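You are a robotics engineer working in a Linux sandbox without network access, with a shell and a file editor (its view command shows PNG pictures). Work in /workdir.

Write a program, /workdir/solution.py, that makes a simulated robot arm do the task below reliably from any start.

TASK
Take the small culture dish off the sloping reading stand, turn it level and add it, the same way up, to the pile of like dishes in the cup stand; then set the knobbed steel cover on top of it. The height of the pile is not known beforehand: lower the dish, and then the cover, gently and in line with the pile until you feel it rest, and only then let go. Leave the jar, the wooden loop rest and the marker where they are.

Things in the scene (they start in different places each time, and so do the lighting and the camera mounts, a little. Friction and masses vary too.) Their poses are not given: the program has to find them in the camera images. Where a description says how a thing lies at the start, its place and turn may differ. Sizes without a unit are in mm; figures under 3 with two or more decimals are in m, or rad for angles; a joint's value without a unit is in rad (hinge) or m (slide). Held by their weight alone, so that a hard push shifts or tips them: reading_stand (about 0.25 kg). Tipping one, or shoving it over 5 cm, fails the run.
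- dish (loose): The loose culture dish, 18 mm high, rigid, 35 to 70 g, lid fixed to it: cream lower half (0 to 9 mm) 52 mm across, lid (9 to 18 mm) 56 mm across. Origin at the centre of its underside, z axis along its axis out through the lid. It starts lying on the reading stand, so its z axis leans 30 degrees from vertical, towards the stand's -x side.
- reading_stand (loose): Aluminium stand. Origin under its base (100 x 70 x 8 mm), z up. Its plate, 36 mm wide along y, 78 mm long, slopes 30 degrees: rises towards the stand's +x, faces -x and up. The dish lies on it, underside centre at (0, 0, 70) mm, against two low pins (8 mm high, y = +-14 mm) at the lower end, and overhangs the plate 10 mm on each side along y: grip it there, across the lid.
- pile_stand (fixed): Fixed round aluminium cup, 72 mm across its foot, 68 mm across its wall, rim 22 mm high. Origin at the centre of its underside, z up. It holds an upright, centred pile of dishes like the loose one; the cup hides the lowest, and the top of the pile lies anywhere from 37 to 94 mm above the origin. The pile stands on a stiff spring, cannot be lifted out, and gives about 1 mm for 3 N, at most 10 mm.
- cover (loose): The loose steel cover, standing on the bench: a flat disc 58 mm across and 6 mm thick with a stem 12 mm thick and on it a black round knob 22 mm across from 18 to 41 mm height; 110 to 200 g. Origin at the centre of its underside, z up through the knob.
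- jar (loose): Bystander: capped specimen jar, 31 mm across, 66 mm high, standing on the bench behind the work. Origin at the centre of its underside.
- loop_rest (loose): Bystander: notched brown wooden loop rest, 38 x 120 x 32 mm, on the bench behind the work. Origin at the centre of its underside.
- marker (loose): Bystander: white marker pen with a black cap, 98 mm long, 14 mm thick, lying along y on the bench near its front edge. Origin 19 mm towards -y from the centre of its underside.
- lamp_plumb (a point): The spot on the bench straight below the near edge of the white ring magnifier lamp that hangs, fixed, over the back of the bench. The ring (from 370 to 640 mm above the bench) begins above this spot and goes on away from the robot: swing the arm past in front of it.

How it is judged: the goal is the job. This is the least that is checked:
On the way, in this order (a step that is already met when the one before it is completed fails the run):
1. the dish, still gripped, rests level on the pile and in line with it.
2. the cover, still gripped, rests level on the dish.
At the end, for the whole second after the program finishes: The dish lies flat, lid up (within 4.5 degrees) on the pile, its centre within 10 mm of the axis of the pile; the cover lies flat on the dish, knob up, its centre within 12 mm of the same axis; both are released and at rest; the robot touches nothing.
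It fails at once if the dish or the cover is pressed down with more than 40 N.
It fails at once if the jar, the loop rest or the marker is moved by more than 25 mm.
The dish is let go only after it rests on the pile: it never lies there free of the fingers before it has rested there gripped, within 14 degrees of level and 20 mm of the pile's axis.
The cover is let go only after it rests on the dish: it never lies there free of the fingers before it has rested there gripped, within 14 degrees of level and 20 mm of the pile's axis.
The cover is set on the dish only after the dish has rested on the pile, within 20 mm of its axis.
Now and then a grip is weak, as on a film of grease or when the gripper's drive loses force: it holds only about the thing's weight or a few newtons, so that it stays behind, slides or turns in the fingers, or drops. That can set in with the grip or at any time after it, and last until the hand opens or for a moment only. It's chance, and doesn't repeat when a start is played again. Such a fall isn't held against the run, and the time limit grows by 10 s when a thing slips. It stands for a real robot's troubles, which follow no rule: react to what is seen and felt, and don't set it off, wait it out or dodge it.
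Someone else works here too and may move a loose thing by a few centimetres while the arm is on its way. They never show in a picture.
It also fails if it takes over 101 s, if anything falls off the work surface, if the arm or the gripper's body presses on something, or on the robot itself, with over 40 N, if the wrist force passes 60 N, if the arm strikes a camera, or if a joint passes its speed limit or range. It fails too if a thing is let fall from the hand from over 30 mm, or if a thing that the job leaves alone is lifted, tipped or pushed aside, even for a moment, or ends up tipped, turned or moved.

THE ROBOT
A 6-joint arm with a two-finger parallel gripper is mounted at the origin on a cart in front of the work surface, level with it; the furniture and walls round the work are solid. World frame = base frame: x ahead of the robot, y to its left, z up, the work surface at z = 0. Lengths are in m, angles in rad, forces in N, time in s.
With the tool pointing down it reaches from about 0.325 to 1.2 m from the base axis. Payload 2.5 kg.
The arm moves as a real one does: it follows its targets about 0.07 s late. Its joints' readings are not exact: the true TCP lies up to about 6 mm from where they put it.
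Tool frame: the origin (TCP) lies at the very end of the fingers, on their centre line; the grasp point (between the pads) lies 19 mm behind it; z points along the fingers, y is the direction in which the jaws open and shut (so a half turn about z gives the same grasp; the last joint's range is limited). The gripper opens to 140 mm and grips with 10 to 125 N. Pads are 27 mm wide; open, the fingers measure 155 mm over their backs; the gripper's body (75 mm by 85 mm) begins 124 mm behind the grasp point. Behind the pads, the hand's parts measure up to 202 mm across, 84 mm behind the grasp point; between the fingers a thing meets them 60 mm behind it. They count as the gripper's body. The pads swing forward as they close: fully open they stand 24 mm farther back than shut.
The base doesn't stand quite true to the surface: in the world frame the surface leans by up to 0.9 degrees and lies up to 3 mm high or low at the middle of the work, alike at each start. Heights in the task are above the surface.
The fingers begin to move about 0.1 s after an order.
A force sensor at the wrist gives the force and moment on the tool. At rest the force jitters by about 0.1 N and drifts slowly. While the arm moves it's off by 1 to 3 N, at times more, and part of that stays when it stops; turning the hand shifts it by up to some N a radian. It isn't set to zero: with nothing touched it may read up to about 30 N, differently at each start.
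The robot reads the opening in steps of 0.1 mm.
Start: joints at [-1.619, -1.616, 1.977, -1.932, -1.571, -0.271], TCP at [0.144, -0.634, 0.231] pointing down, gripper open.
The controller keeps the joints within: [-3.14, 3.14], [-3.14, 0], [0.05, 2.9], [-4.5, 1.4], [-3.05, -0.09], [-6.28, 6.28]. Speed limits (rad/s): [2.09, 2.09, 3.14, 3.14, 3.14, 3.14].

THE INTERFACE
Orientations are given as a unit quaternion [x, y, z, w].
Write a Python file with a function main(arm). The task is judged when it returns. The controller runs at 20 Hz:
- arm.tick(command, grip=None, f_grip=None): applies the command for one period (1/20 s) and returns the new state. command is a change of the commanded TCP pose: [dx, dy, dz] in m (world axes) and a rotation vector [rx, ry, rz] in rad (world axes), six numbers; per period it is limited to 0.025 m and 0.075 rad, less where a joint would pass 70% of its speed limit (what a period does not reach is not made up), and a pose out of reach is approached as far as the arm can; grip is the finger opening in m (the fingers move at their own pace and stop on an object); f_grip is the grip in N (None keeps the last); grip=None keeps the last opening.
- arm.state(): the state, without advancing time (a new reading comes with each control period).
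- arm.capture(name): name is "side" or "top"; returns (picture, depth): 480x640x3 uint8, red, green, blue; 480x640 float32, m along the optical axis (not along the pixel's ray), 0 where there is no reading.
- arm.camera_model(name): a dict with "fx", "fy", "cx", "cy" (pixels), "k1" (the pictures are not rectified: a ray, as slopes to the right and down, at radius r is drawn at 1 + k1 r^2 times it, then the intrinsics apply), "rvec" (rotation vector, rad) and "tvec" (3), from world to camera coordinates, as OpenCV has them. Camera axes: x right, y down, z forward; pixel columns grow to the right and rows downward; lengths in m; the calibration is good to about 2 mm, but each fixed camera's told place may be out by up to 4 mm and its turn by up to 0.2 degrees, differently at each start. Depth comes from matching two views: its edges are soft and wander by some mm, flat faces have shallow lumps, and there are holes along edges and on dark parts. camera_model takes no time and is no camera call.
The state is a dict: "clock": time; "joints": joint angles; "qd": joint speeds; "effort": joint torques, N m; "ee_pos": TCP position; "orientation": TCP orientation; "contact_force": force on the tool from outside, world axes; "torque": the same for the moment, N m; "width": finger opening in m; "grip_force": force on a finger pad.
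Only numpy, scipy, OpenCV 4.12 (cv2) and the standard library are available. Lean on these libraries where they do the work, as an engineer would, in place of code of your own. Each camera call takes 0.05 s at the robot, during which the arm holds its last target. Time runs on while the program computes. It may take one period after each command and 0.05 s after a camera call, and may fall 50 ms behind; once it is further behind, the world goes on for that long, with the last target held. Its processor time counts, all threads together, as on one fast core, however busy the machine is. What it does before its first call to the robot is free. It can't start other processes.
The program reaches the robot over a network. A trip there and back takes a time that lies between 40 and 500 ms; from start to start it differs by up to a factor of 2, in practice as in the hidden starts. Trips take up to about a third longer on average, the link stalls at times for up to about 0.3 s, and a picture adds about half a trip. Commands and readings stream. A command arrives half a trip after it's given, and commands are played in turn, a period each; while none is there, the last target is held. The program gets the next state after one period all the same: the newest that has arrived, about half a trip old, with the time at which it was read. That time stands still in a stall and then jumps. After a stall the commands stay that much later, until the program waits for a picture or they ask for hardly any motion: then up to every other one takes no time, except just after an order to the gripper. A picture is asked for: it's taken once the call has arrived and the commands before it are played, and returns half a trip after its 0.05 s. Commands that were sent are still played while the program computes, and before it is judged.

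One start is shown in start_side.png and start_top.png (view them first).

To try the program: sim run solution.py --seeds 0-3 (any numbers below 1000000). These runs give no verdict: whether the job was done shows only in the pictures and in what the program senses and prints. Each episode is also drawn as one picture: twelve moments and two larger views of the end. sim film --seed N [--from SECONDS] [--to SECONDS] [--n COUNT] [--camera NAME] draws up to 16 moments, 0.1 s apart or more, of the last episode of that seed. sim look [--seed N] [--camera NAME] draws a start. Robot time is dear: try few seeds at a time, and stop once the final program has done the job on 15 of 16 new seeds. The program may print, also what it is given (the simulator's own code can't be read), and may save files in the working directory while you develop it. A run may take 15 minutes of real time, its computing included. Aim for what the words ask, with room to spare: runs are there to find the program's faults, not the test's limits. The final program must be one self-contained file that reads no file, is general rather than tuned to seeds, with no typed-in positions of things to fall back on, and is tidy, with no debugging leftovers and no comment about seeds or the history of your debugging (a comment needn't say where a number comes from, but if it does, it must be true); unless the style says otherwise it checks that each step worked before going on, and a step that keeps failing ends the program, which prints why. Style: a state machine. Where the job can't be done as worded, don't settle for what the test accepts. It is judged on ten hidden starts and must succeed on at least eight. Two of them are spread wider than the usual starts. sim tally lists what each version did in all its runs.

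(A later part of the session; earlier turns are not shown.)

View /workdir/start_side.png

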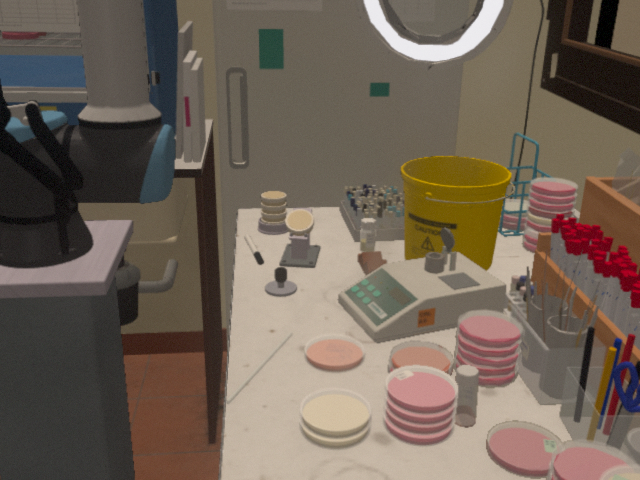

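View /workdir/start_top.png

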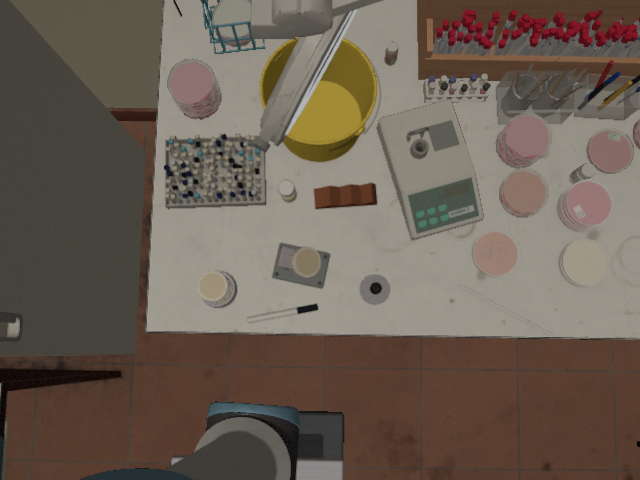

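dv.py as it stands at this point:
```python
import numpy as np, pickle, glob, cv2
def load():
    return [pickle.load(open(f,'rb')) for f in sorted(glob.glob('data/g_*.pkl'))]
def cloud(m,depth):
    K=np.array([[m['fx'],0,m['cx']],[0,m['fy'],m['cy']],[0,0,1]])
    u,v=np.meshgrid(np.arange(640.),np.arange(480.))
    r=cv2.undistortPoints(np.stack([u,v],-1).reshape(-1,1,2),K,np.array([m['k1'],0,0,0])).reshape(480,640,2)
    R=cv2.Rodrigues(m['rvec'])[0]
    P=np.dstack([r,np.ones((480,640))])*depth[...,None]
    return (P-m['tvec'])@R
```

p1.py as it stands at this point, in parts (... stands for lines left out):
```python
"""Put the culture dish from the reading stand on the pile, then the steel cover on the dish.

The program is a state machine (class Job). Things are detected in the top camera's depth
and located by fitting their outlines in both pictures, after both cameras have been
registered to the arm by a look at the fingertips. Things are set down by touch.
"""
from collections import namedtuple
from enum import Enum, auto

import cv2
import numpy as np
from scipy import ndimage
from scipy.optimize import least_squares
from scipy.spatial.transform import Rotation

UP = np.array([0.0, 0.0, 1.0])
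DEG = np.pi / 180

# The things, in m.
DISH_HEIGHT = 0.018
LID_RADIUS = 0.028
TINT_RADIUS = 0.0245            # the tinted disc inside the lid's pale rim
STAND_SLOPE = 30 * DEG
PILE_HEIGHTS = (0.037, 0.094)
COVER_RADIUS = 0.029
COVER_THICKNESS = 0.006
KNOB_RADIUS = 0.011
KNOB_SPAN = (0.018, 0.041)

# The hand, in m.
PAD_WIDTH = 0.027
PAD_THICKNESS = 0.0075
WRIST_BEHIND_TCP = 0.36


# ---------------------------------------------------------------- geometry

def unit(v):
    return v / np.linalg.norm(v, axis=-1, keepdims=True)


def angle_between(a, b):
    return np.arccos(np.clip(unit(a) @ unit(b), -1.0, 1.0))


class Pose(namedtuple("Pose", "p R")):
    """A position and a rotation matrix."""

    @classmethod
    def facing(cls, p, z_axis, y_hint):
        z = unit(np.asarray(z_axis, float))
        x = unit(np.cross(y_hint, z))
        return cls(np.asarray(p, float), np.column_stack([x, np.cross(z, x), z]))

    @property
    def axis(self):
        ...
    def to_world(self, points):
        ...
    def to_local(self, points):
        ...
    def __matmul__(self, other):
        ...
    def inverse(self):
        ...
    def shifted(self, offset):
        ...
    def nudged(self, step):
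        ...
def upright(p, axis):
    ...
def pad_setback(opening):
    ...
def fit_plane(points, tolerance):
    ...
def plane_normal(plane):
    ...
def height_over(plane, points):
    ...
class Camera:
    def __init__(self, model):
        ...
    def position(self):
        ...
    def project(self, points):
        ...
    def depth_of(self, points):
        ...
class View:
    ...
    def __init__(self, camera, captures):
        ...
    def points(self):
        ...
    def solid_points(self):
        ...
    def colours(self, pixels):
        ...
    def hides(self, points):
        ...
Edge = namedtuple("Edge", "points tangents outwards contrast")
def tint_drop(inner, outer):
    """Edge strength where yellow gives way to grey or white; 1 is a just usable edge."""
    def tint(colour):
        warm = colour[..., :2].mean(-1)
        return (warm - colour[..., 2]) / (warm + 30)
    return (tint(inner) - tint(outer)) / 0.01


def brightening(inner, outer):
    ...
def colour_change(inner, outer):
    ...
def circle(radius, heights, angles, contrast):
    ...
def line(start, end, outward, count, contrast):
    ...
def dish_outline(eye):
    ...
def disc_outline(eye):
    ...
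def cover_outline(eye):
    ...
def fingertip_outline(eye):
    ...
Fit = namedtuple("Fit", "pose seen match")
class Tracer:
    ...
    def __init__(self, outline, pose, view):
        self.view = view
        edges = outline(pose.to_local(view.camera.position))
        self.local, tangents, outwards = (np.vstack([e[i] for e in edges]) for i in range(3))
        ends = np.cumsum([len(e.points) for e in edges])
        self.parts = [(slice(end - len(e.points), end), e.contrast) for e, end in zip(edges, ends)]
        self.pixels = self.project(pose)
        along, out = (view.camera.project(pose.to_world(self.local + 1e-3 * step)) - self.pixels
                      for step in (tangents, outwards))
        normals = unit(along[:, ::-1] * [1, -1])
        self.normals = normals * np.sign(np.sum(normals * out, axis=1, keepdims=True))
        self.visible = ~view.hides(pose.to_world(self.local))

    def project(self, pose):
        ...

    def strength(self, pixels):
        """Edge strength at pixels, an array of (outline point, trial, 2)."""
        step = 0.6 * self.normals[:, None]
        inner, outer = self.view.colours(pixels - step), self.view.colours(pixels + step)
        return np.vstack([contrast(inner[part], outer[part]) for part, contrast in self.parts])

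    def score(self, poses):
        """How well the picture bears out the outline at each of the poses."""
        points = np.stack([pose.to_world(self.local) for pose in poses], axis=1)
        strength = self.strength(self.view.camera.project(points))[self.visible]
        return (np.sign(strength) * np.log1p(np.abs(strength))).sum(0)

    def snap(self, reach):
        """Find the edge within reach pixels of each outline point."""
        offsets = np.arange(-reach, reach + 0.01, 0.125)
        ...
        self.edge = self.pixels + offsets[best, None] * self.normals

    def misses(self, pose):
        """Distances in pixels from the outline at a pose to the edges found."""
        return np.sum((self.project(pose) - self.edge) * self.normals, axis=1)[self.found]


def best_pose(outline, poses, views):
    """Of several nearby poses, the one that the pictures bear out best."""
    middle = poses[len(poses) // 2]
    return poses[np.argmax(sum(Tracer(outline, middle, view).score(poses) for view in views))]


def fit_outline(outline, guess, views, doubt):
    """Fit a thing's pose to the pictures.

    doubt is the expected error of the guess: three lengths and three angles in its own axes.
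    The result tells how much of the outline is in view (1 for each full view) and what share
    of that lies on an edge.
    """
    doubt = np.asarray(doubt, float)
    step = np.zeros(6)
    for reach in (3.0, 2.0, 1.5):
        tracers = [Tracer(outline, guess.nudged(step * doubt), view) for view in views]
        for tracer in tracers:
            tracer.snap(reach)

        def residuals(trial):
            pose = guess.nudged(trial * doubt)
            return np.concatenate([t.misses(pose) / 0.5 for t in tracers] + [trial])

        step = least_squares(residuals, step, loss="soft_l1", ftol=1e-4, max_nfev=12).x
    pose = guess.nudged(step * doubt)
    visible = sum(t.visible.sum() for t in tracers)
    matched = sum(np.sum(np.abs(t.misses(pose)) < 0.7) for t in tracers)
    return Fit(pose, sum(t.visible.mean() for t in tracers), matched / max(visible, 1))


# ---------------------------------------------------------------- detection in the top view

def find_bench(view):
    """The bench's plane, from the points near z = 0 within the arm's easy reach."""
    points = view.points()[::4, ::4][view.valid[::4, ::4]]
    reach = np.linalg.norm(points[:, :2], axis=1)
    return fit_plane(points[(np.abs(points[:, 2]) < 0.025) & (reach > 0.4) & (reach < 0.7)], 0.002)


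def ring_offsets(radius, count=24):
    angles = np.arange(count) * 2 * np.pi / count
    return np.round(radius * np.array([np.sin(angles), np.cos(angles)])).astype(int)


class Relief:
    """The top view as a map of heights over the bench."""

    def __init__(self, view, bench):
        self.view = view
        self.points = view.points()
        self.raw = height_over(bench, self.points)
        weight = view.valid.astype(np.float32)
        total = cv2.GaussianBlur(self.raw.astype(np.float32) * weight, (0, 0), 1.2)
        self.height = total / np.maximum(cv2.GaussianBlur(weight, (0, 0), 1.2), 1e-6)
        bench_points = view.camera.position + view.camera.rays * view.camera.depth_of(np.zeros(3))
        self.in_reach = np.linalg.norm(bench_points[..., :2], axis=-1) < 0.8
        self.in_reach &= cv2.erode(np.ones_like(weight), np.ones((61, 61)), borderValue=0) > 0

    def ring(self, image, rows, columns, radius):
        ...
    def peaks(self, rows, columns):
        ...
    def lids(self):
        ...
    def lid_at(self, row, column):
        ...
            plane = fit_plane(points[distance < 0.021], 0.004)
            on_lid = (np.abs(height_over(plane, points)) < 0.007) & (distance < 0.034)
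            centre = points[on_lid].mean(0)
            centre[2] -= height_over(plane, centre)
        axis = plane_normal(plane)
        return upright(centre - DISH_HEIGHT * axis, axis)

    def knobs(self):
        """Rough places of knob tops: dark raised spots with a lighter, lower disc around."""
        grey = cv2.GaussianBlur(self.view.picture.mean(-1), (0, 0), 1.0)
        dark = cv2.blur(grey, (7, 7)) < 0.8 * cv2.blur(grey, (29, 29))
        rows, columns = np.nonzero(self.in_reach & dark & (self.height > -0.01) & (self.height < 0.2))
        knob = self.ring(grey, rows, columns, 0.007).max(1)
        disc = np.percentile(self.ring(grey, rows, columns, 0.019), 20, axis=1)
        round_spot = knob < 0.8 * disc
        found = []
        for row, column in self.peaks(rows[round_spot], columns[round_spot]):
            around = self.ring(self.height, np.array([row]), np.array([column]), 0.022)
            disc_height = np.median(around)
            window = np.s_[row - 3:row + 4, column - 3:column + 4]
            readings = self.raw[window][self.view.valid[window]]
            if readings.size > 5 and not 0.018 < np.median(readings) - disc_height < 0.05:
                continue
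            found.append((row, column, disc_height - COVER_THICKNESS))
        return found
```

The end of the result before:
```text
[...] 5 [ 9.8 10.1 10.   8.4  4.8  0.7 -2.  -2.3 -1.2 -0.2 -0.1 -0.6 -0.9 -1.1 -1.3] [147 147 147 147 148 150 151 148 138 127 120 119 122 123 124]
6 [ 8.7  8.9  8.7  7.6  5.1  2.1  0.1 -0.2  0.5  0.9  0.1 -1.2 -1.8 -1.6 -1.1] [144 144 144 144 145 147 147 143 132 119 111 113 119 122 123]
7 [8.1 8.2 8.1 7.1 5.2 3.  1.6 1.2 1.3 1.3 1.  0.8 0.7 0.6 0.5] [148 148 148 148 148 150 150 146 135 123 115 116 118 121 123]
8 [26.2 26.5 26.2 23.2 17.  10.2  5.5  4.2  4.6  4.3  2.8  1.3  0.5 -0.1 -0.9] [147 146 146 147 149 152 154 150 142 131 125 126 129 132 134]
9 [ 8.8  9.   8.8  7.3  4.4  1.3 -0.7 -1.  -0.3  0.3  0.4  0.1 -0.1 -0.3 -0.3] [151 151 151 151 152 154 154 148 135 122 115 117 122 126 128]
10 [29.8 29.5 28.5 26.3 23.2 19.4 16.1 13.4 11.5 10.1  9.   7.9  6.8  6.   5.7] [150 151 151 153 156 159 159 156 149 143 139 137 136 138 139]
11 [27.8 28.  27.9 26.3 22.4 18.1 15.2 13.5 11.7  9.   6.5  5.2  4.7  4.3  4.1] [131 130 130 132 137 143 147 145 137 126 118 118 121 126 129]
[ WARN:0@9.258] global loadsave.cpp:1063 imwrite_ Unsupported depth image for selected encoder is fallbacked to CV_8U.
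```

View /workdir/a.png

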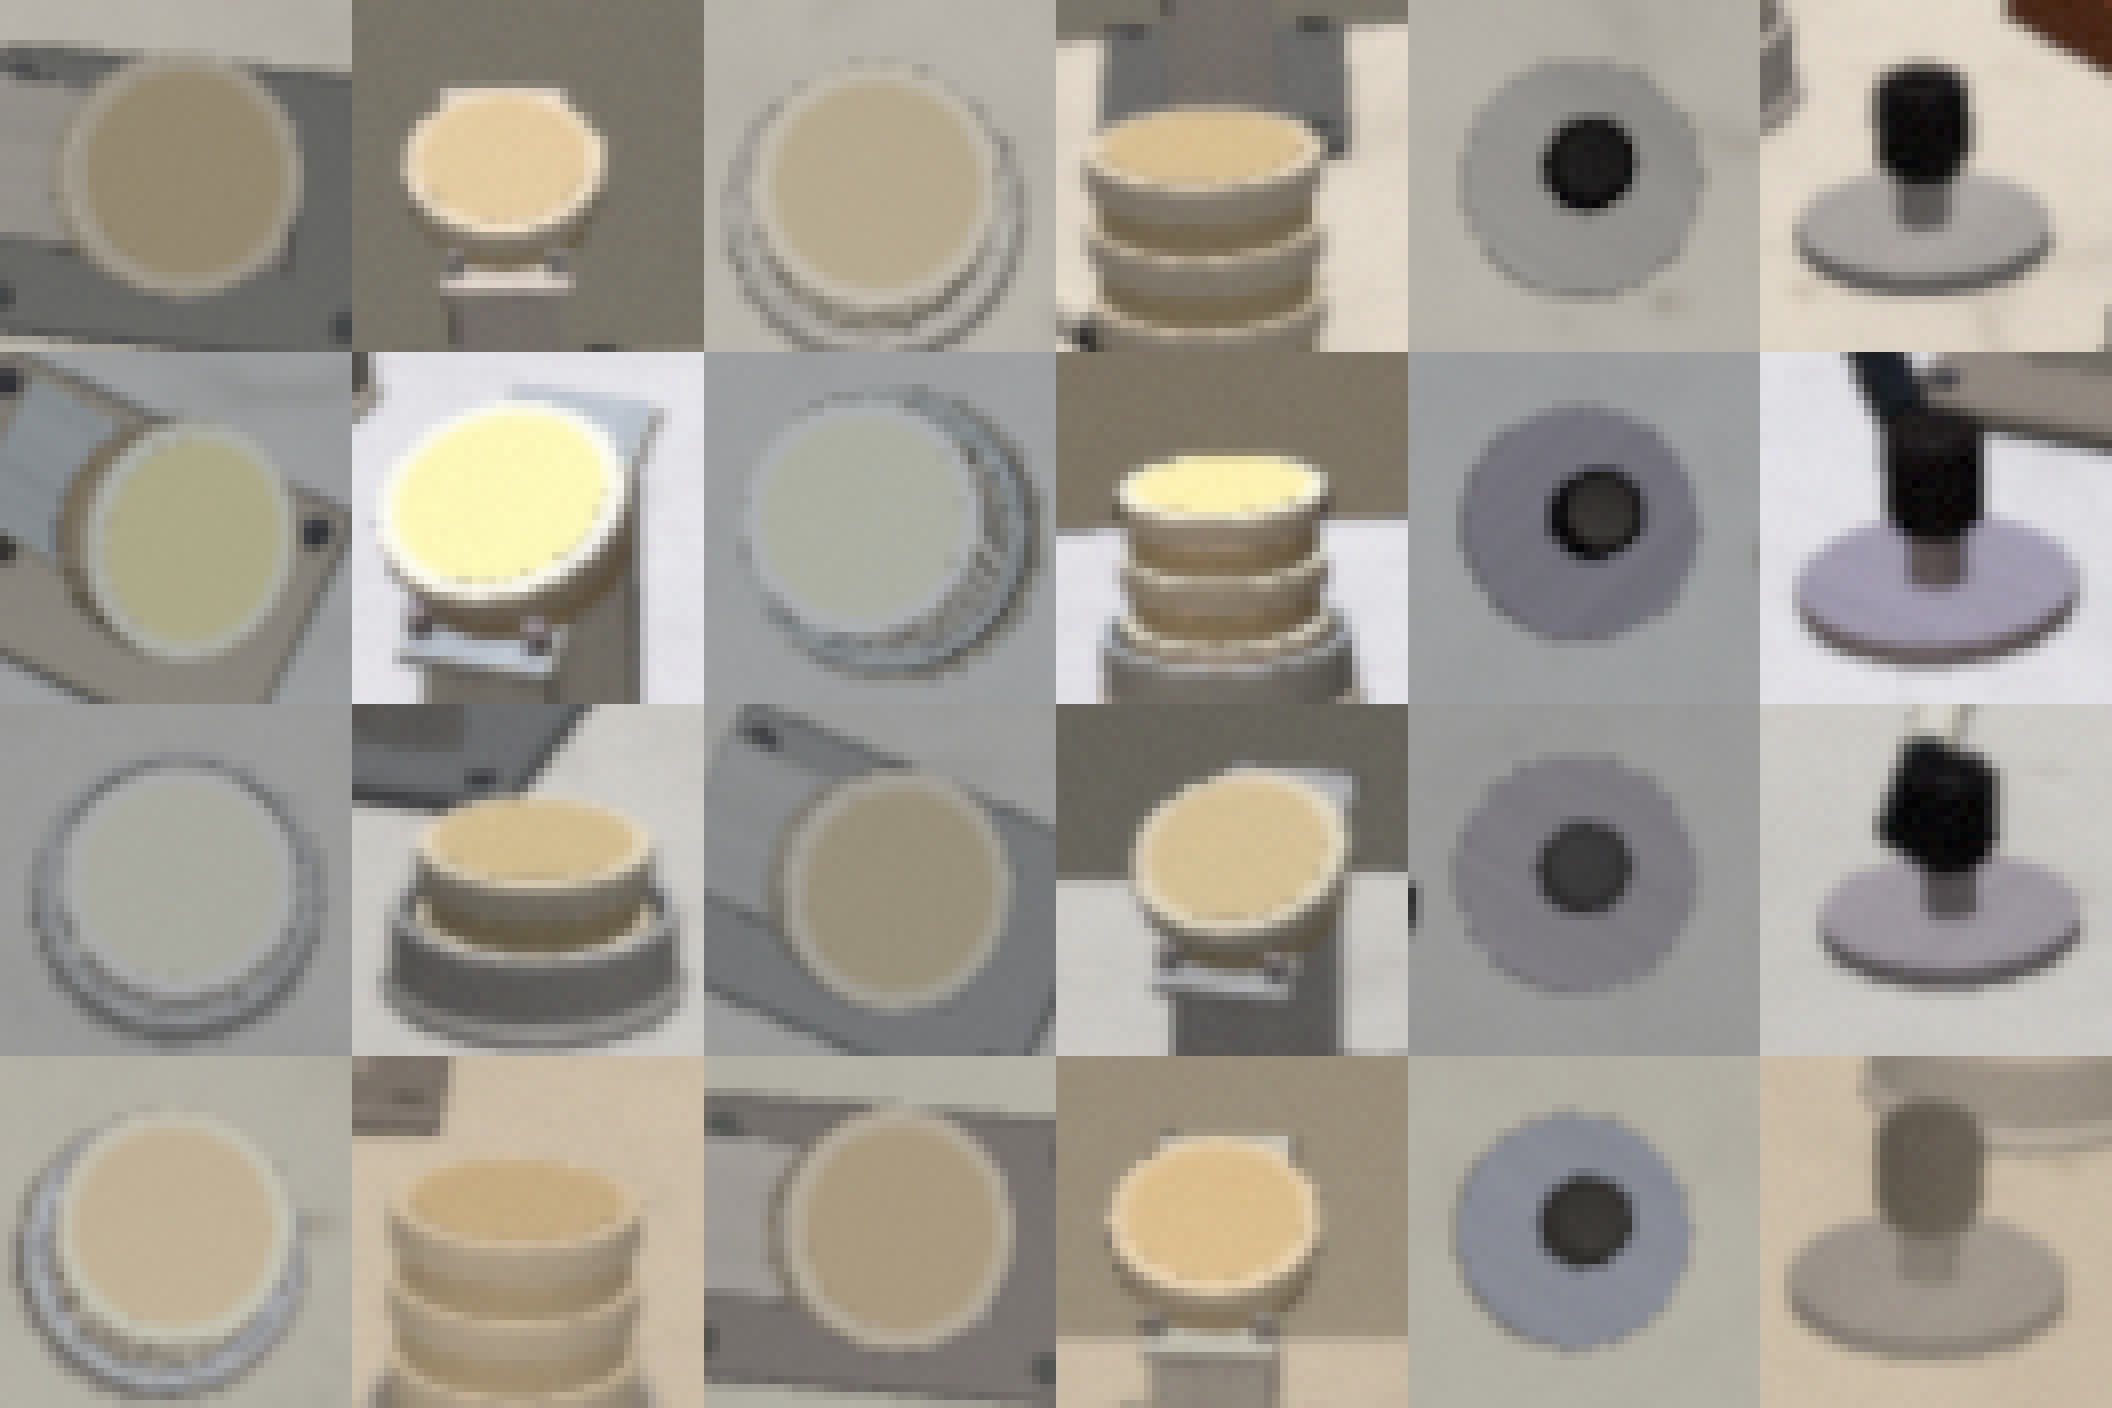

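```bash
cd /workdir; python3 - <<'E'
s=open('p1.py').read()
s=s.replace("TINT_RADIUS = 0.0245            #","TINT_RADIUS = 0.0234            #")
s=s.replace('''WRIST_BEHIND_TCP = 0.36
''','''WRIST_BEHIND_TCP = 0.36
WRIST_RADIUS = 0.047

# How the arm works.
PERIOD = 0.05
FREE_SPEED = 0.35
CARRY_SPEED = 0.18
NEAR_SPEED = 0.05
TURN_SPEED = 0.8
GRIP_FORCE = 45.0
BUMP_FORCE = 12.0               # an unforeseen force that stops any move
TOUCH_FORCE = 0.9
REST_FORCE = 3.0
PILE_STIFFNESS = 3000.0
HOVER = 0.045                   # distance from which a grasp is approached
LOOKOUT = (0.31, -0.40, 0.20)   # a TCP place at which the arm hides nothing from the cameras
ATTEMPTS = 4
''')
s=s.replace('''    def tint(colour):
        warm = colour[..., :2].mean(-1)
        return (warm - colour[..., 2]) / (warm + 30)
    return (tint(inner) - tint(outer)) / 0.01''','''    def tint(colour):
        return colour[..., :2].mean(-1) - colour[..., 2]
    return (tint(inner) - tint(outer)) / 2.5''')
s=s.replace('''            return np.concatenate([t.misses(pose) / 0.5 for t in tracers] + [trial])

        step = least_squares(residuals, step, loss="soft_l1", ftol=1e-4, max_nfev=12).x''','''            return np.concatenate([0.6 * np.arcsinh(t.misses(pose) / 0.3) for t in tracers] + [trial])

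        step = least_squares(residuals, step, ftol=1e-3, max_nfev=10).x''')
a=s.index("def best_pose");b=s.index("def fit_outline")
s=s[:a]+'''def grid(*spans):
    """All offsets on a grid, given (low, high, step) for each of its axes."""
    axes = [np.arange(low, high + step / 2, step) for low, high, step in spans]
    return np.stack(np.meshgrid(*axes, indexing="ij"), axis=-1).reshape(-1, len(spans))


def search(outline, poses, shifts, views):
    """Of all the poses, each moved by all the shifts, the one the pictures bear out best."""
    scores = [sum(Tracer(outline, pose, view).score(pose, shifts) for view in views)
              for pose in poses]
    best, shift = np.unravel_index(np.argmax(scores), np.shape(scores))
    return poses[best].shifted(shifts[shift])


'''+s[b:]
s=s.replace('''    def score(self, poses):
        """How well the picture bears out the outline at each of the poses."""
        points = np.stack([pose.to_world(self.local) for pose in poses], axis=1)
''','''    def score(self, pose, shifts):
        """How well the picture bears out the outline at a pose moved by each of the shifts."""
        points = pose.to_world(self.local)[:, None] + shifts
''')
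s=s.replace('''

# ---------------------------------------------------------------- detection in the top view
''','''

def has_moved(outline, pose, before, now):
    """Whether a thing's outline looks different in a later view by the same camera."""
    tracer = Tracer(outline, pose, now)
    pixels = tracer.pixels[:, None] + np.array([[-1.5], [0.0], [1.5]]) * tracer.normals[:, None]
    old, new = before.colours(pixels), now.colours(pixels)
    new *= np.median(before.picture[::8, ::8]) / np.median(now.picture[::8, ::8])
    finger = (new.mean(-1) < 0.6 * old.mean(-1)).all(1)
    usable = tracer.visible & ~finger & ~before.hides(pose.to_world(tracer.local))
    if usable.mean() < 0.25:
        return False
    return np.median(np.abs(new - old).max(axis=(1, 2))[usable]) > 14


# ---------------------------------------------------------------- detection in the top view
''')
s=s.replace('''        bench_points = view.camera.position + view.camera.rays * view.camera.depth_of(np.zeros(3))
        self.in_reach = np.linalg.norm(bench_points[..., :2], axis=-1) < 0.8
        self.in_reach &= cv2.erode(np.ones_like(weight), np.ones((61, 61)), borderValue=0) > 0
''','''        self.in_reach = np.zeros_like(view.valid)
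        inner = np.s_[30:-30, 30:-30]
        self.in_reach[inner] = np.hypot(self.points[inner][..., 0], self.points[inner][..., 1]) < 0.78
''')
a=s.index("def ring_offsets");b=s.index("class Relief")
s=s[:a]+s[b:]
s=s.replace('''        self.view = view
        self.points = view.points()
''','''        self.view, self.bench = view, bench
        self.points = view.points()
''')
s=s.replace('''    def knobs(self):
        """Rough places of knob tops: dark''','''    def covers(self):
        """Rough poses of covers: dark''')
s=s.replace('''            found.append((row, column, disc_height - COVER_THICKNESS))
        return found
''','''            eye, ray = self.view.camera.position, self.view.camera.rays[row, column]
            knob_middle = np.mean(KNOB_SPAN)
            drop = height_over(self.bench, eye) - (disc_height - COVER_THICKNESS + knob_middle)
            knob = eye + ray * drop / (height_over(self.bench, eye) - height_over(self.bench, eye + ray))
            found.append(upright(knob - knob_middle * UP, plane_normal(self.bench)))
        return found
''')
s+='''

# ---------------------------------------------------------------- the two things to move

Thing = namedtuple("Thing", "name outline held_outline radius width opening tip_height pivot slide")
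# width: between the pads when gripped; opening: on the way in and out; tip_height: of the
# fingertips over its underside; pivot: height about which it can turn in the pads;
# slide: how far it can slide down in them before it falls.
DISH = Thing("dish", dish_outline, dish_outline, LID_RADIUS,
             width=0.056, opening=0.078, tip_height=0.004, pivot=0.0135, slide=0.012)
COVER = Thing("cover", cover_outline, disc_outline, COVER_RADIUS,
              width=0.022, opening=0.050, tip_height=0.013, pivot=0.030, slide=0.024)


def nominal_hold(thing):
    """The thing's pose in the tool frame when it is gripped as planned."""
    return Pose(np.array([0, 0, thing.tip_height - pad_setback(thing.width)]), np.diag([-1.0, 1, -1]))


def turned_about(pose, pivot_height, angle):
    """A thing's pose after it has turned about the jaws' axis at some height on it."""
    pivot = Pose(pivot_height * UP, np.eye(3))
    return (pose @ pivot).nudged(np.array([0, 0, 0, 0, angle, 0])) @ pivot.inverse()


def spun(pose, angle):
    return pose.nudged(np.array([0, 0, 0, 0, 0, angle]))


class Scene:
    """What the cameras have shown of the bench."""

    def __init__(self, top, side):
        cloud = np.vstack([top.solid_points(), side.solid_points()])
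        x, y, z = cloud.T
        self.overhead = cloud[(z > 0.2) & (z < 0.8) & (x > 0.35) & (x < 0.85) & (y > -0.35)][::3]
        lamp = self.overhead[np.abs(self.overhead[:, 1]) < 0.3]
        self.lane = np.sort(lamp[:, 0])[:10].max(initial=0.5) - WRIST_RADIUS - 0.04
        self.pile = None
        self.update(top, side)

    def update(self, top, side):
        self.top, self.side = top, side
        self.bench = find_bench(top)
        self.up = plane_normal(self.bench)
        self.relief = Relief(top, self.bench)
        height = self.relief.height
        raised = self.relief.in_reach & top.valid & (height > 0.009) & (height < 0.18)
        self.clutter = self.relief.points[raised]
        self.clutter[:, 2] += (height - self.relief.raw)[raised]

    def height(self, pose):
        return height_over(self.bench, pose.p)

    def off_pile(self, pose):
        """Distance from the pile's axis, and height over the pile's own top."""
        x, y, z = self.pile.to_local(pose.p)
        return np.hypot(x, y), z

    def dishes(self):
        """Poses of all small dishes whose lid is in view."""
        found = []
        for rough in self.relief.lids():
            if angle_between(rough.axis, self.up) < 9 * DEG:
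                rough = upright(rough.p, self.up)
            start = search(dish_outline, [rough], grid((-0.004, 0.004, 0.002), (-0.004, 0.004, 0.002),
                                                       (0, 0, 1)), [self.top])
            if fit_outline(dish_outline, start, [self.top], [0.002] * 3 + [0.06, 0.06, 0]).match < 0.6:
                continue
            found.append(self.refine_dish(start))
        return found

    def refine_dish(self, rough):
        views = [self.top, self.side]
        ray = unit(self.top.camera.position - rough.p)
        leans = angle_between(rough.axis, self.up) > 5 * DEG
        reach = 0.012 if self.pile is None and leans else 0.003
        start = search(dish_outline, [rough], grid((-reach, reach, 0.001)) * ray, views)
        if not leans:
            return fit_outline(dish_outline, start, views, [0.002, 0.002, 0.001, 0, 0, 0]).pose
        pose = fit_outline(dish_outline, start, views, [0.002] * 3 + [0.05, 0.05, 0]).pose
        if abs(angle_between(pose.axis, self.up) - STAND_SLOPE) > 4 * DEG:
            return upright(pose.p, pose.axis)
        downhill = unit(pose.axis - (pose.axis @ self.up) * self.up)
        start = upright(pose.p, np.cos(STAND_SLOPE) * self.up + np.sin(STAND_SLOPE) * downhill)
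        pose = fit_outline(dish_outline, start, views, [0.002] * 3 + [0.04, 0.005, 0]).pose
        return upright(pose.p, pose.axis)

    def cover(self):
        """The cover's pose, or None."""
        best = None
        for rough in self.relief.covers():
            if abs(self.height(rough)) < 0.005:
                rough = rough.shifted(-self.height(rough) * UP)
            fit = fit_outline(cover_outline, rough, [self.top], [0.003, 0.003, 0, 0, 0, 0])
            if fit.match > 0.6 and (best is None or fit.match > best.match):
                best = fit
        if best is None:
            return None
        return fit_outline(cover_outline, best.pose, [self.top, self.side],
                           [0.002, 0.002, 0.0015, 0, 0, 0]).pose

    def clearance(self, tool, thing, pose):
        """Room between the open hand and wrist at a tool pose and all but the thing at its pose."""
        own = np.linalg.norm(pose.to_local(self.clutter)[:, :2], axis=1) < thing.radius + 0.007
        near = np.linalg.norm(self.clutter - tool.p, axis=1) < 0.25
        points = tool.to_local(np.vstack([self.clutter[near & ~own], self.overhead]))
        jaw = thing.opening / 2
        parts = [  # distance of its middle behind the TCP, half sizes, rounding
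            (0.035, (PAD_WIDTH / 2, jaw + 0.013, 0.035), 0.0),
            (0.123, (0.020, max(jaw + 0.031, 0.066), 0.057), 0.0),
            (0.190, (0.040, 0.045, 0.050), 0.0),
            (WRIST_BEHIND_TCP - 0.05, (0.0, 0.0, 0.070), WRIST_RADIUS)]
        room = np.inf
        for behind, half, rounding in parts:
            outside = np.maximum(np.abs(points + behind * UP) - half, 0.0)
            room = min(room, np.partition(np.linalg.norm(outside, axis=1), 3)[3] - rounding)
        return room

    def roomiest(self, thing, pose, hold, turns):
        """Tool pose for a level thing: jaws across the side camera's view, or turned to get room."""
        across = np.cross(self.side.camera.position - pose.p, UP)
        facing = Pose.facing(pose.p, pose.axis, across)
        best, best_room = None, -np.inf
        for turn in turns:
            tool = spun(facing, turn * DEG) @ hold.inverse()
            room = self.clearance(tool, thing, pose)
            if room > best_room + 0.001:
                best, best_room = tool, room
            if room > 0.012:
                break
        return best

    def route(self, start, goal, headroom):
        """Tool poses from start to goal, high enough for the clutter and in front of the lamp."""
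        def in_lane(tool):
            wrist = tool.p[0] + max(-WRIST_BEHIND_TCP * tool.axis[0], 0.0)
            return tool.shifted([min(self.lane - wrist, 0.0), 0, 0])

        poses = [start, goal]
        if np.linalg.norm(goal.p[:2] - start.p[:2]) > 0.03:
            poses[1:1] = [in_lane(start), in_lane(goal)]
        track = np.vstack([np.linspace(a.p[:2], b.p[:2], 20) for a, b in zip(poses, poses[1:])])
        below = cKDTree(track).query(self.clutter[:, :2], distance_upper_bound=0.055)[0] < np.inf
        level = self.clutter[below, 2].max(initial=0.01) + headroom
        return [pose.shifted(max(level - pose.p[2], 0.0) * UP) for pose in poses]


# ---------------------------------------------------------------- the arm

class Setback(Exception):
    """A step did not work; the job goes on from the state that is named."""

    def __init__(self, reason, resume):
        super().__init__(reason)
        self.resume = resume


class GiveUp(Exception):
    """The job cannot go on."""


class State(Enum):
    SURVEY = auto()
    REGISTER = auto()
    CHOOSE = auto()
    APPROACH = auto()
    REACH = auto()
    GRIP = auto()
    CARRY = auto()
    INSPECT = auto()
    REMEASURE = auto()
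    LOWER = auto()
    REGRIP = auto()
    RELEASE = auto()
    WITHDRAW = auto()
    DONE = auto()


class Hand:
    """Moves the tool, keeping count of the commanded pose and of the newest readings."""

    def __init__(self, arm):
        self.arm = arm
        self.readings = deque([arm.state()], maxlen=8)
        self.pose = self.measured
        self.opening = self.width
        self.holding = None

    @property
    def state(self):
        return self.readings[-1]

    @property
    def width(self):
        return self.state["width"]

    @property
    def measured(self):
        return Pose(np.array(self.state["ee_pos"]),
                    Rotation.from_quat(self.state["orientation"]).as_matrix())

    def force(self, count):
        """Mean of the newest force readings."""
        return np.mean([state["contact_force"] for state in list(self.readings)[-count:]], axis=0)

    def step(self, pose, opening=None):
        turn = Rotation.from_matrix(pose.R @ self.pose.R.T).as_rotvec()
        force = None if opening is None else GRIP_FORCE
        state = self.arm.tick(np.concatenate([pose.p - self.pose.p, turn]), opening, force)
        self.pose = pose
        if opening is not None:
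            self.opening = opening
        if state["clock"] > self.state["clock"]:
            self.readings.append(state)
        if self.holding and self.width < self.holding.width - 0.005:
            name, self.holding = self.holding.name, None
            raise Setback(f"the {name} slipped out of the fingers", State.WITHDRAW)

    def pause(self, seconds):
        for _ in range(round(seconds / PERIOD)):
            self.step(self.pose)

    def wait_until(self, condition, seconds):
        for _ in range(round(seconds / PERIOD)):
            if condition():
                return True
            self.step(self.pose)
        return condition()

    def collect(self, count):
        """Hold still for some new readings."""
        for _ in range(count):
            clock = self.state["clock"]
            self.wait_until(lambda: self.state["clock"] > clock, 1.0)

    def arrive(self):
        """Wait for the readings to catch up; if the arm ends up elsewhere, count from there."""
        def there():
            return (np.linalg.norm(self.measured.p - self.pose.p) < 0.0004
                    and np.abs(self.state["qd"]).max() < 0.02)
        if not self.wait_until(there, 1.5):
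            self.pose = self.measured

    def move(self, legs, opening=None, bump=BUMP_FORCE):
        """Go through (pose, speed) legs in one move with rounded corners."""
        poses, times = [self.pose], [0.0]
        for pose, speed in legs:
            turn = Rotation.from_matrix(pose.R @ poses[-1].R.T).magnitude()
            length = np.linalg.norm(pose.p - poses[-1].p)
            times.append(times[-1] + max(length / speed, turn / TURN_SPEED, 1e-3))
            poses.append(pose)
        ticks = np.clip(np.arange(-4, times[-1] / PERIOD + 6) * PERIOD, 0.0, times[-1])
        turns = Slerp(times, Rotation.from_matrix([pose.R for pose in poses]))(ticks)
        path = np.hstack([make_interp_spline(times, [pose.p for pose in poses], k=1)(ticks),
                          turns.as_matrix().reshape(-1, 9)])
        for _ in range(2):
            path = ndimage.uniform_filter1d(path, 5, axis=0, mode="nearest")
        attitudes = Rotation.from_matrix(path[:, 3:].reshape(-1, 3, 3)).as_matrix()
        zero = self.force(3)
        for row, attitude in zip(path[1:], attitudes[1:]):
            self.step(Pose(row[:3], attitude), opening)
            opening = None
            if np.linalg.norm(self.force(2) - zero) > bump:
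                self.recoil()

    def recoil(self):
        """Go back to where the arm was before it bumped into something."""
        safe = np.array(self.readings[-4]["ee_pos"])
        steps = int(np.linalg.norm(safe - self.pose.p) / 0.012) + 2
        for p in np.linspace(self.pose.p, safe, steps)[1:]:
            self.step(Pose(p, self.pose.R))
        self.arrive()
        raise Setback("the hand bumped into something",
                      State.CARRY if self.holding else State.WITHDRAW)

    def slide_fingers(self, opening):
        """Move the fingers at a gentle pace."""
        for value in np.linspace(self.opening, opening, int(abs(opening - self.opening) / 0.003) + 2)[1:]:
            self.step(self.pose, value)

    def open(self, opening):
        self.holding = None
        self.opening = self.width
        self.slide_fingers(opening)
        if not self.wait_until(lambda: abs(self.width - opening) < 0.006, 2.0):
            raise GiveUp("the fingers do not open")

    def creep(self, direction, travel):
        """Creep along a direction until something pushes back, and return that force.

        The command never runs far ahead of the readings, so a slow link cannot raise the force.
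        """
        self.arrive()
        self.collect(5)
        zero, start = self.force(5), self.pose.p

        def push(count):
            return (zero - self.force(count)) @ direction

        def lead():
            return (self.pose.p - self.measured.p) @ direction

        for _ in range(round(15 / PERIOD)):
            if push(3) > TOUCH_FORCE or (self.pose.p - start) @ direction > travel:
                break
            self.step(self.pose.shifted(direction * (0.0003 if lead() < 0.0016 else 0.0)))
        self.wait_until(lambda: lead() < 0.0003, 1.0)
        self.collect(5)
        return push(4)


# ---------------------------------------------------------------- the job

class Job:
    """The state machine: each state is a method that does a step, checks it and names the next."""

    def __init__(self, arm):
        self.arm = arm
        self.hand = Hand(arm)
        self.cameras = {name: Camera(arm.camera_model(name)) for name in ("top", "side")}
        self.scene = None
        self.registered = False
        self.thing = DISH           # what is being moved
        self.target = None          # its pose where it lies
        self.grasp = None           # the tool pose that grips it there
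        self.hold = None            # its pose in the tool frame
        self.seated = set()         # names of the things that were felt to rest on the pile
        self.setbacks = Counter()

    def run(self):
        state = State.SURVEY
        while state is not State.DONE:
            try:
                state = getattr(self, state.name.lower())()
            except Setback as setback:
                self.report(f"{state.name}: {setback}")
                self.setbacks[state, self.thing.name] += 1
                if self.setbacks[state, self.thing.name] >= ATTEMPTS:
                    raise GiveUp(f"{state.name} keeps failing: {setback}") from None
                state = setback.resume

    def report(self, text):
        print(f"{self.hand.state['clock']:5.1f} s  {text}")

    def look(self, name, count=1):
        return View(self.cameras[name], [self.arm.capture(name) for _ in range(count)])

    def seat(self):
        """Where the thing in hand is to rest."""
        return self.scene.pile.shifted(self.scene.up * (DISH_HEIGHT if self.thing is COVER else 0.0))

    def placing_pose(self):
        turns = (0, 15, -15, 30, -30, 45, -45, 165, -165, 135, -135)
        return self.scene.roomiest(self.thing, self.seat(), self.hold, turns)

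    def check_unmoved(self):
        self.hand.pause(0.1)
        if has_moved(self.thing.outline, self.target, self.scene.side, self.look("side")):
            raise Setback(f"the {self.thing.name} has been moved", State.WITHDRAW)
        self.hand.arrive()

    def survey(self):
        """Picture the bench with the arm out of the way."""
        top, side = self.look("top", 2), self.look("side")
        self.hand.arrive()
        if self.scene is None:
            self.scene = Scene(top, side)
        else:
            self.scene.update(top, side)
        return State.CHOOSE if self.registered else State.REGISTER

    def register(self):
        """Show the fingertips to both cameras and correct each camera's place to agree with the arm."""
        scene = self.scene

        def darkest_behind(spot):
            return min(cv2.getRectSubPix(view.picture, (21, 21), tuple(view.camera.project(spot)))
                       .mean(-1).min() for view in (scene.top, scene.side))

        spots = [scene.lane, 0.0, 0.16] + grid((-0.07, -0.03, 0.04), (-0.14, -0.02, 0.06), (0, 0, 1))
        spot = sorted(spots, key=darkest_behind, reverse=True)[self.setbacks[State.REGISTER, DISH.name]]
        to_top, to_side = (unit(self.cameras[name].position - spot) for name in ("top", "side"))
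        tool = Pose.facing(spot, -(to_top + to_side), np.cross(to_side, to_top))
        self.hand.move([(pose, FREE_SPEED) for pose in scene.route(self.hand.pose, tool, 0.04)], 0.0)
        self.hand.pause(0.15)
        views = [self.look(name) for name in self.cameras]
        self.hand.arrive()
        tool, errors = self.hand.measured, []
        for view in views:
            shifts = grid((-0.016, 0.016, 0.002), (-0.016, 0.016, 0.002)) @ view.camera.R[:2]
            start = search(fingertip_outline, [tool], shifts, [view])
            fit = fit_outline(fingertip_outline, start, [view], [0.004] * 3 + [0] * 3)
            if fit.match < 0.8:
                raise Setback("the fingertips were not made out", State.REGISTER)
            ray = unit(tool.p - view.camera.position)
            errors.append(np.cross(ray, np.cross(fit.pose.p - tool.p, ray)))
        for view, error in zip(views, errors):
            view.camera.tvec += view.camera.R @ error
        self.registered = True
        scene.update(scene.top, scene.side)
        return State.CHOOSE

    def find_pile(self):
        """Set the top camera's depth right by the dish that both cameras see, then find the pile."""
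        scene, camera = self.scene, self.cameras["top"]
        leaning = [pose for pose in scene.dishes() if angle_between(pose.axis, scene.up) > 15 * DEG]
        if not leaning:
            raise Setback("no dish is seen on the reading stand", State.WITHDRAW)
        lid = leaning[0].shifted(DISH_HEIGHT * leaning[0].axis)
        points = scene.relief.points[scene.top.valid]
        local = lid.to_local(points)
        on_lid = (np.hypot(local[:, 0], local[:, 1]) < 0.018) & (np.abs(local[:, 2]) < 0.025)
        distance = (camera.position - lid.p) @ lid.axis
        camera.depth_scale *= distance / (distance - np.median(local[on_lid, 2]))
        scene.update(scene.top, scene.side)
        for pose in scene.dishes():
            top = pose.shifted(DISH_HEIGHT * pose.axis)
            if (angle_between(pose.axis, scene.up) < 5 * DEG
                    and PILE_HEIGHTS[0] - 0.008 < scene.height(top) < PILE_HEIGHTS[1] + 0.008):
                scene.pile = top
                return
        raise Setback("the pile is not seen", State.WITHDRAW)

    def choose(self):
        """Tell from the last survey what is left to do."""
        scene = self.scene
        if scene.pile is None:
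            self.find_pile()
        cover = scene.cover()
        if cover is not None and scene.off_pile(cover)[0] < 0.03:
            offset, height = scene.off_pile(cover)
            if DISH.name not in self.seated or height < DISH_HEIGHT / 2:
                raise GiveUp("the cover lies on the pile without the dish under it")
            if COVER.name in self.seated and offset < 0.007:
                self.report(f"done: the cover lies on the dish, {offset * 1e3:.1f} mm off the axis")
                return State.DONE
            return self.take(COVER, cover)
        loose = [pose for pose in scene.dishes()
                 if scene.off_pile(pose)[0] > 0.02 or scene.off_pile(pose)[1] > -DISH_HEIGHT / 2]
        if not loose:
            raise Setback("the dish is not seen lying lid up", State.WITHDRAW)
        offset, height = scene.off_pile(loose[0])
        if DISH.name not in self.seated or offset > 0.006 or abs(height) > 0.006:
            return self.take(DISH, loose[0])
        self.report(f"the dish lies on the pile, {offset * 1e3:.1f} mm off its axis")
        if cover is None:
            raise Setback("the cover is not seen standing knob up", State.WITHDRAW)
        return self.take(COVER, cover)

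    def take(self, thing, pose):
        """Plan the grasp of a thing."""
        self.thing, self.target, self.hold = thing, pose, nominal_hold(thing)
        if thing.name in self.seated:
            self.seated.remove(thing.name)
            raise Setback(f"the {thing.name} does not lie in line with the pile", State.CHOOSE)
        if angle_between(pose.axis, self.scene.up) > 5 * DEG:
            jaws = pose.R[:, 1] * np.sign(pose.R[:, 1] @ self.hand.pose.R[:, 1])
            self.grasp = Pose.facing(pose.p, pose.axis, jaws) @ self.hold.inverse()
        else:
            turns = sorted(range(-90, 90, 15), key=abs)
            self.grasp = self.scene.roomiest(thing, pose, self.hold, turns)
        if self.scene.clearance(self.grasp, thing, pose) < 0.0:
            raise GiveUp(f"there is no room to grip the {thing.name}")
        return State.APPROACH

    def approach(self):
        """Bring the open hand over the thing and see that it is still there."""
        hover = self.grasp.shifted(-HOVER * self.grasp.axis)
        legs = [(pose, FREE_SPEED) for pose in self.scene.route(self.hand.pose, hover, 0.025)]
        self.hand.move(legs + [(hover, CARRY_SPEED)], self.thing.opening)
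        self.check_unmoved()
        return State.REACH

    def reach(self):
        """Put the fingers round the thing."""
        self.hand.move([(self.grasp, NEAR_SPEED)], bump=5.0)
        self.check_unmoved()
        return State.GRIP

    def grip(self):
        hand, thing = self.hand, self.thing
        hand.slide_fingers(thing.width - 0.006)
        hand.step(hand.pose, 0.0)
        hand.wait_until(lambda: hand.state["grip_force"] > GRIP_FORCE / 2, 1.2)
        hand.collect(2)
        if abs(hand.width - thing.width) > 0.004:
            raise Setback(f"the fingers closed to {hand.width * 1e3:.0f} mm on the {thing.name}",
                          State.WITHDRAW)
        hand.holding = thing
        return State.CARRY

    def carry(self):
        """Lift the thing clear, turn it level and bring it over the pile."""
        hand, thing = self.hand, self.thing
        lifted = hand.pose.shifted(-0.015 * hand.pose.axis)
        over = self.placing_pose().shifted((thing.slide + 0.010) * UP)
        route = self.scene.route(lifted, over, thing.tip_height + 0.012)
        hand.move([(lifted, NEAR_SPEED), (route[0], 2 * NEAR_SPEED)]
                  + [(pose, CARRY_SPEED) for pose in route[1:]])
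        return State.INSPECT

    def measure_hold(self, views, sideways, turns):
        """Fit the pose of the thing in hand, which may have slid and turned in the pads."""
        tool, thing = self.hand.measured, self.thing
        planned = tool @ nominal_hold(thing)
        poses = [turned_about(planned, thing.pivot, turn * DEG) for turn in turns]
        shifts = grid((-sideways, sideways, 0.002), (0, 0, 1), (-0.006, thing.slide, 0.0015)) @ tool.R.T
        start = search(thing.held_outline, poses, shifts, views)
        return fit_outline(thing.held_outline, start, views,
                           [0.002 if sideways else 0.0, 0.002, 0.002, 0, 0.08, 0])

    def inspect(self):
        """See from the side that the thing still sits in the fingers as supposed."""
        hand, thing = self.hand, self.thing
        hand.pause(0.15)
        side = self.look("side")
        hand.arrive()
        supposed = hand.measured @ self.hold
        if thing is COVER:
            fit = self.measure_hold([side], 0.0, range(-15, 31, 5))
            if fit.match < 0.5:
                self.hold = nominal_hold(thing).shifted(thing.slide * UP)
                return State.LOWER
            if angle_between(fit.pose.axis, supposed.axis) < 3 * DEG:
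                fit = fit._replace(pose=Pose(fit.pose.p, supposed.R))
            self.hold = hand.measured.inverse() @ fit.pose
            return State.LOWER
        fit = fit_outline(dish_outline, supposed, [side], [0.0, 0.002, 0.002, 0, 0.08, 0])
        if (fit.match < 0.5 or np.linalg.norm(fit.pose.p - supposed.p) > 0.003
                or angle_between(fit.pose.axis, supposed.axis) > 4 * DEG):
            raise Setback("the dish has shifted in the fingers", State.REMEASURE)
        return State.LOWER

    def remeasure(self):
        """Lean the hand so that both cameras see the dish in it, then level it anew."""
        hand = self.hand
        spot = hand.pose.p + 0.012 * UP
        to_top, to_side = (unit(self.cameras[name].position - spot) for name in ("top", "side"))
        show = Pose.facing(spot, -(to_top + to_side), np.cross(to_side, to_top))
        hand.move([(Pose(spot, hand.pose.R), NEAR_SPEED), (show, NEAR_SPEED)])
        hand.pause(0.15)
        views = [self.look(name) for name in self.cameras]
        hand.arrive()
        fit = self.measure_hold(views, 0.012, range(-48, 49, 6))
        if fit.match < 0.5:
            raise Setback("the dish is not made out in the fingers", State.REMEASURE)
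        self.hold = hand.measured.inverse() @ fit.pose
        over = self.placing_pose()
        over = over.shifted((spot[2] - over.p[2]) * UP)
        hand.move([(over, NEAR_SPEED), (over.shifted(-0.012 * UP), NEAR_SPEED)])
        return State.INSPECT

    def lower(self):
        """Lower the thing in line with the pile until it is felt, and seen, to rest."""
        hand, thing, up = self.hand, self.thing, self.scene.up
        gap = 0.006
        start = self.placing_pose().shifted(gap * up)
        above = start.shifted(max(hand.pose.p[2] - start.p[2], 0.0) * up)
        near = start.shifted(min(0.010, above.p[2] - start.p[2]) * up)
        hand.move([(above, NEAR_SPEED), (near, NEAR_SPEED), (start, 0.02)], bump=5.0)
        push = hand.creep(-up, gap + 0.005)
        seat = Pose.facing(self.seat().p, up, hand.pose.R[:, 1])
        fit = fit_outline(thing.held_outline, seat, [self.look("side")], [0.003, 0.003, 0.001, 0, 0.08, 0])
        in_place = (fit.match > 0.45 and self.scene.off_pile(fit.pose)[0] < 0.007
                    and angle_between(fit.pose.axis, up) < 5 * DEG)
        if not in_place:
            raise Setback(f"the {thing.name} is not seen to lie level on the pile", State.CARRY)
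        if push < TOUCH_FORCE:
            raise Setback(f"the {thing.name} lies on the pile but slides in the fingers", State.REGRIP)
        self.report(f"the {thing.name} rests, pressed with {push:.1f} N")
        hand.step(hand.pose.shifted(max(push - REST_FORCE, 0.0) / PILE_STIFFNESS * up))
        self.seated.add(thing.name)
        return State.RELEASE

    def regrip(self):
        """Take a fresh grip of the thing where it lies on the pile."""
        self.hand.open(self.thing.opening)
        self.hold = nominal_hold(self.thing)
        self.hand.move([(self.placing_pose(), NEAR_SPEED)], bump=5.0)
        return State.GRIP

    def release(self):
        self.hand.open(self.thing.opening)
        return State.WITHDRAW

    def withdraw(self):
        """Back the open hand away and take the arm out of the cameras' way."""
        hand = self.hand
        if hand.opening < self.thing.opening:
            hand.open(self.thing.opening)
        clear = hand.pose.shifted(-0.03 * hand.pose.axis)
        lookout = Pose.facing(LOOKOUT, -UP, [-1.0, 0.0, 0.0])
        if np.linalg.norm(hand.pose.p - lookout.p) > 0.01:
            route = self.scene.route(clear, lookout, 0.05)
            hand.move([(clear, 2 * NEAR_SPEED), (route[0], CARRY_SPEED)]
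                      + [(pose, FREE_SPEED) for pose in route[1:]])
        return State.SURVEY


def main(arm):
    job = Job(arm)
    try:
        job.run()
    except GiveUp as reason:
        job.report(f"stopped: {reason}")
'''
s=s.replace("from collections import namedtuple","from collections import Counter, deque, namedtuple")
s=s.replace("from scipy.optimize import least_squares\nfrom scipy.spatial.transform import Rotation","from scipy.interpolate import make_interp_spline\nfrom scipy.optimize import least_squares\nfrom scipy.spatial import cKDTree\nfrom scipy.spatial.transform import Rotation, Slerp")
open('solution.py','w').write(s)
E
cat > t3.py <<'E'
from dv import load
from solution import *
import time,pickle
np.set_printoptions(precision=1,suppress=True,linewidth=200)
for k,d in enumerate(load()):
    cams={n:Camera(d[n+'_m']) for n in('top','side')}
    t=time.process_time()
    V={'top':View(cams['top'],d['top'][:2]),'side':View(cams['side'],d['side'][:1])}
    sc=Scene(V['top'],V['side']);t1=time.process_time()
    L=sc.dishes();t2=time.process_time();c=sc.cover();t3=time.process_time()
    print(k,np.diff([t,t1,t2,t3])*1e3,'lane %.3f'%sc.lane,len(sc.overhead),len(sc.clutter))
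    for l in L: print('   ',l.p*1e3,'%.1f %.1f'%(sc.height(l)*1e3,angle_between(l.axis,sc.up)/DEG))
    print('    lids',['%.2f'%fit_outline(dish_outline,search(dish_outline,[r],grid((-.004,.004,.002),(-.004,.004,.002),(0,0,1)),[sc.top]),[sc.top],[.002]*3+[.06,.06,0]).match for r in sc.relief.lids()])
    print('    cover',c.p*1e3,['%.2f'%fit_outline(cover_outline,r,[sc.top],[.003,.003,0,0,0,0]).match for r in sc.relief.covers()])
    for l in L:
        if angle_between(l.axis,sc.up)<.1:
            t=sc.roomiest(DISH,l.shifted(.018*UP),nominal_hold(DISH),[0,15,-15]);print('    place room',sc.clearance(t,DISH,l),t.R[:,1],sc.clearance(t.shifted(.05*UP),DISH,l))
        else: print('    grasp room',sc.clearance(l@nominal_hold(DISH).inverse(),DISH,l),l.R[:,1])
    t=sc.roomiest(COVER,c,nominal_hold(COVER),[0,15,-15]);print('    cover room',sc.clearance(t,COVER,c),t.R[:,1])
E
python3 t3.py
```

```text
0 [1163.7  636.3  206.8] lane 0.515 10369 21768
    [508.1 150.3  75.7] 72.6 30.0
    [ 484.  -109.1   70.7] 70.1 0.0
    lids ['0.00', '1.00', '1.00']
    cover [ 536.5 -198.7    1.9] ['0.93']
    grasp room 0.020094650267322236 [-1.   0.1  0. ]
    place room 0.059813068506683005 [-1.   0.1  0. ] 0.08353429682464346
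    cover room 0.03987157027672871 [-1.   0.1  0. ]
1 [743.5 481.8 302. ] lane 0.514 10645 21365
    [521.1  38.2  79.4] 70.7 30.0
    [505.9 -92.3  50.6] 43.2 0.0
    lids ['1.00', '1.00']
    cover [ 460.9 -337.3    3.6] ['0.46', '0.19', '0.90']
    grasp room 0.019492609163235065 [-0.9  0.5  0. ]
    place room 0.03911448362260699 [-1.   0.1  0. ] 0.06308566267885246
    cover room 0.06044811739834862 [-1.  0.  0.]
2 [391.3 706.8 210.8] lane 0.510 8762 22388
    [511.7 -56.8  68.2] 66.3 30.0
    [503.6 101.6  39.4] 35.6 0.0
    lids ['0.15', '0.17', '0.06', '0.77', '1.00']
    cover [ 475.2 -340.9   -2.6] ['0.39', '0.88']
    grasp room 0.015547107568088013 [-1.   0.2  0. ]
    place room 0.03404685751197084 [-1.   0.1  0. ] 0.08404322025468933
    cover room 0.046020437161696015 [-1.   0.1  0. ]
3 [190.7 726.9 189.4] lane 0.510 9853 21825
    [543.2  22.2  45.1] 38.7 0.0
    [ 459.9 -132.9   70.5] 64.7 30.0
    lids ['0.27', '0.29', '0.02', '1.00', '0.98']
    cover [ 446.  -322.     0.5] ['0.90']
    place room 0.03532780743175873 [-1.   0.1  0. ] 0.046518851646522724
    grasp room 0.01488548162082021 [-1.  0.  0.]
    cover room 0.042930079286540794 [-1.  0.  0.]
4 [195.6 477.2 225.1] lane 0.511 10956 22165
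    [ 582.2 -138.6   43. ] 46.2 0.0
    [499.8 140.1  72.9] 72.9 30.1
    lids ['1.00', '0.19', '1.00']
    cover [ 465.3 -235.5   -2.2] ['0.42', '0.92']
    place room 0.02958962205026447 [-1.   0.1  0. ] 0.02474205226175498
    grasp room 0.019919391156042493 [-0.7  0.7  0. ]
    cover room 0.044694362795265286 [-1.  0.  0.]
5 [ 97.  496.  143.7] lane 0.509 10091 21572
    [ 500.6 -208.3   73.9] 73.7 30.1
    [447.   71.7  51.9] 49.2 0.0
    lids ['0.21', '1.00', '1.00']
    cover [ 456.  -314.2    2.7] ['0.94']
    grasp room 0.01545751637230391 [-0.9  0.4  0. ]
    place room 0.044350248198122874 [-1.  0.  0.] 0.09355687776316149
    cover room 0.04948568093480621 [-1.  0.  0.]
6 [ 97.  748.7 221.3] lane 0.511 9945 20930
    [ 523.9 -146.    26.8] 24.8 0.0
    [510.2   4.1  76.9] 73.8 30.1
    lids ['0.27', '0.27', '0.19', '1.00', '0.98']
    cover [ 431.1 -234.2    5.8] ['0.39', '0.98']
    place room 0.029004941818348246 [-1.   0.1  0. ] 0.07898152458232535
    grasp room 0.01785939172833328 [-0.9  0.4  0. ]
    cover room 0.041756976735232605 [-1.  0.  0.]
7 [ 91.2 532.4 264.3] lane 0.509 10382 22086
    [525.  -57.9  75.2] 71.2 30.0
    [463.1  60.   41. ] 36.1 0.0
    lids ['0.35', '1.00', '1.00']
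    cover [ 502.5 -268.     3.2] ['0.37', '0.20', '0.92']
    grasp room 0.019386864179595124 [-0.9  0.5 -0. ]
    place room 0.03350027466877947 [-1.  0.  0.] 0.07344598451698185
    cover room 0.024574684301770455 [-1.   0.1  0. ]
8 [103.4 478.5 211. ] lane 0.511 9237 21209
    [ 517.9 -165.4   33.4] 28.3 0.0
    [474.9  51.6  75.4] 68.6 30.1
    lids ['1.00', '0.98']
    cover [ 444.1 -291.5    2.4] ['0.48', '0.89']
    place room 0.03516538207833586 [-1.   0.1  0. ] 0.08498343665251168
    grasp room 0.0196920613212989 [-1.   0.3  0. ]
    cover room 0.07811351133905554 [-1.  0.  0.]
9 [ 91.5 707.  187.8] lane 0.514 10539 22721
    [522.2  60.7  26.4] 15.1 0.0
    [485.7 -96.9  74.2] 64.1 30.1
    lids ['0.35', '0.10', '0.02', '1.00', '1.00']
    cover [ 492.9 -262.     5.1] ['0.89']
    place room 0.020878784372341384 [-1.   0.1  0. ] 0.06957174795241435
    grasp room 0.014376482728756282 [-1.  -0.1  0. ]
    cover room 0.036415806101953725 [-1.   0.1  0. ]
10 [ 69.7 561.3 135.4] lane 0.509 10678 20966
    [ 498.1 -179.    58. ] 54.0 0.0
    [463.6  79.4  79.9] 72.7 30.2
    lids ['0.15', '0.31', '1.00', '1.00']
    cover [ 471.7 -279.1    4.6] ['0.90']
    place room 0.050910184075069954 [-1.   0.1  0. ] 0.1003626344911397
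    grasp room 0.02037798213792734 [-1.   0.1  0. ]
    cover room 0.05308682205772973 [-1.   0.1  0. ]
11 [ 89.7 568.7 192.1] lane 0.508 11379 22543
    [491.5  27.2  76.7] 73.3 30.1
    [ 472.9 -126.5   63. ] 60.8 0.0
    lids ['0.08', '1.00', '1.00']
    cover [ 464.5 -264.4    2.7] ['0.18', '0.89']
    grasp room 0.021278576976723324 [-0.7  0.7 -0. ]
    place room 0.05758801290115764 [-1.   0.1  0. ] 0.09607009789588382
    cover room 0.05850338274743071 [-1.   0.1  0. ]
```

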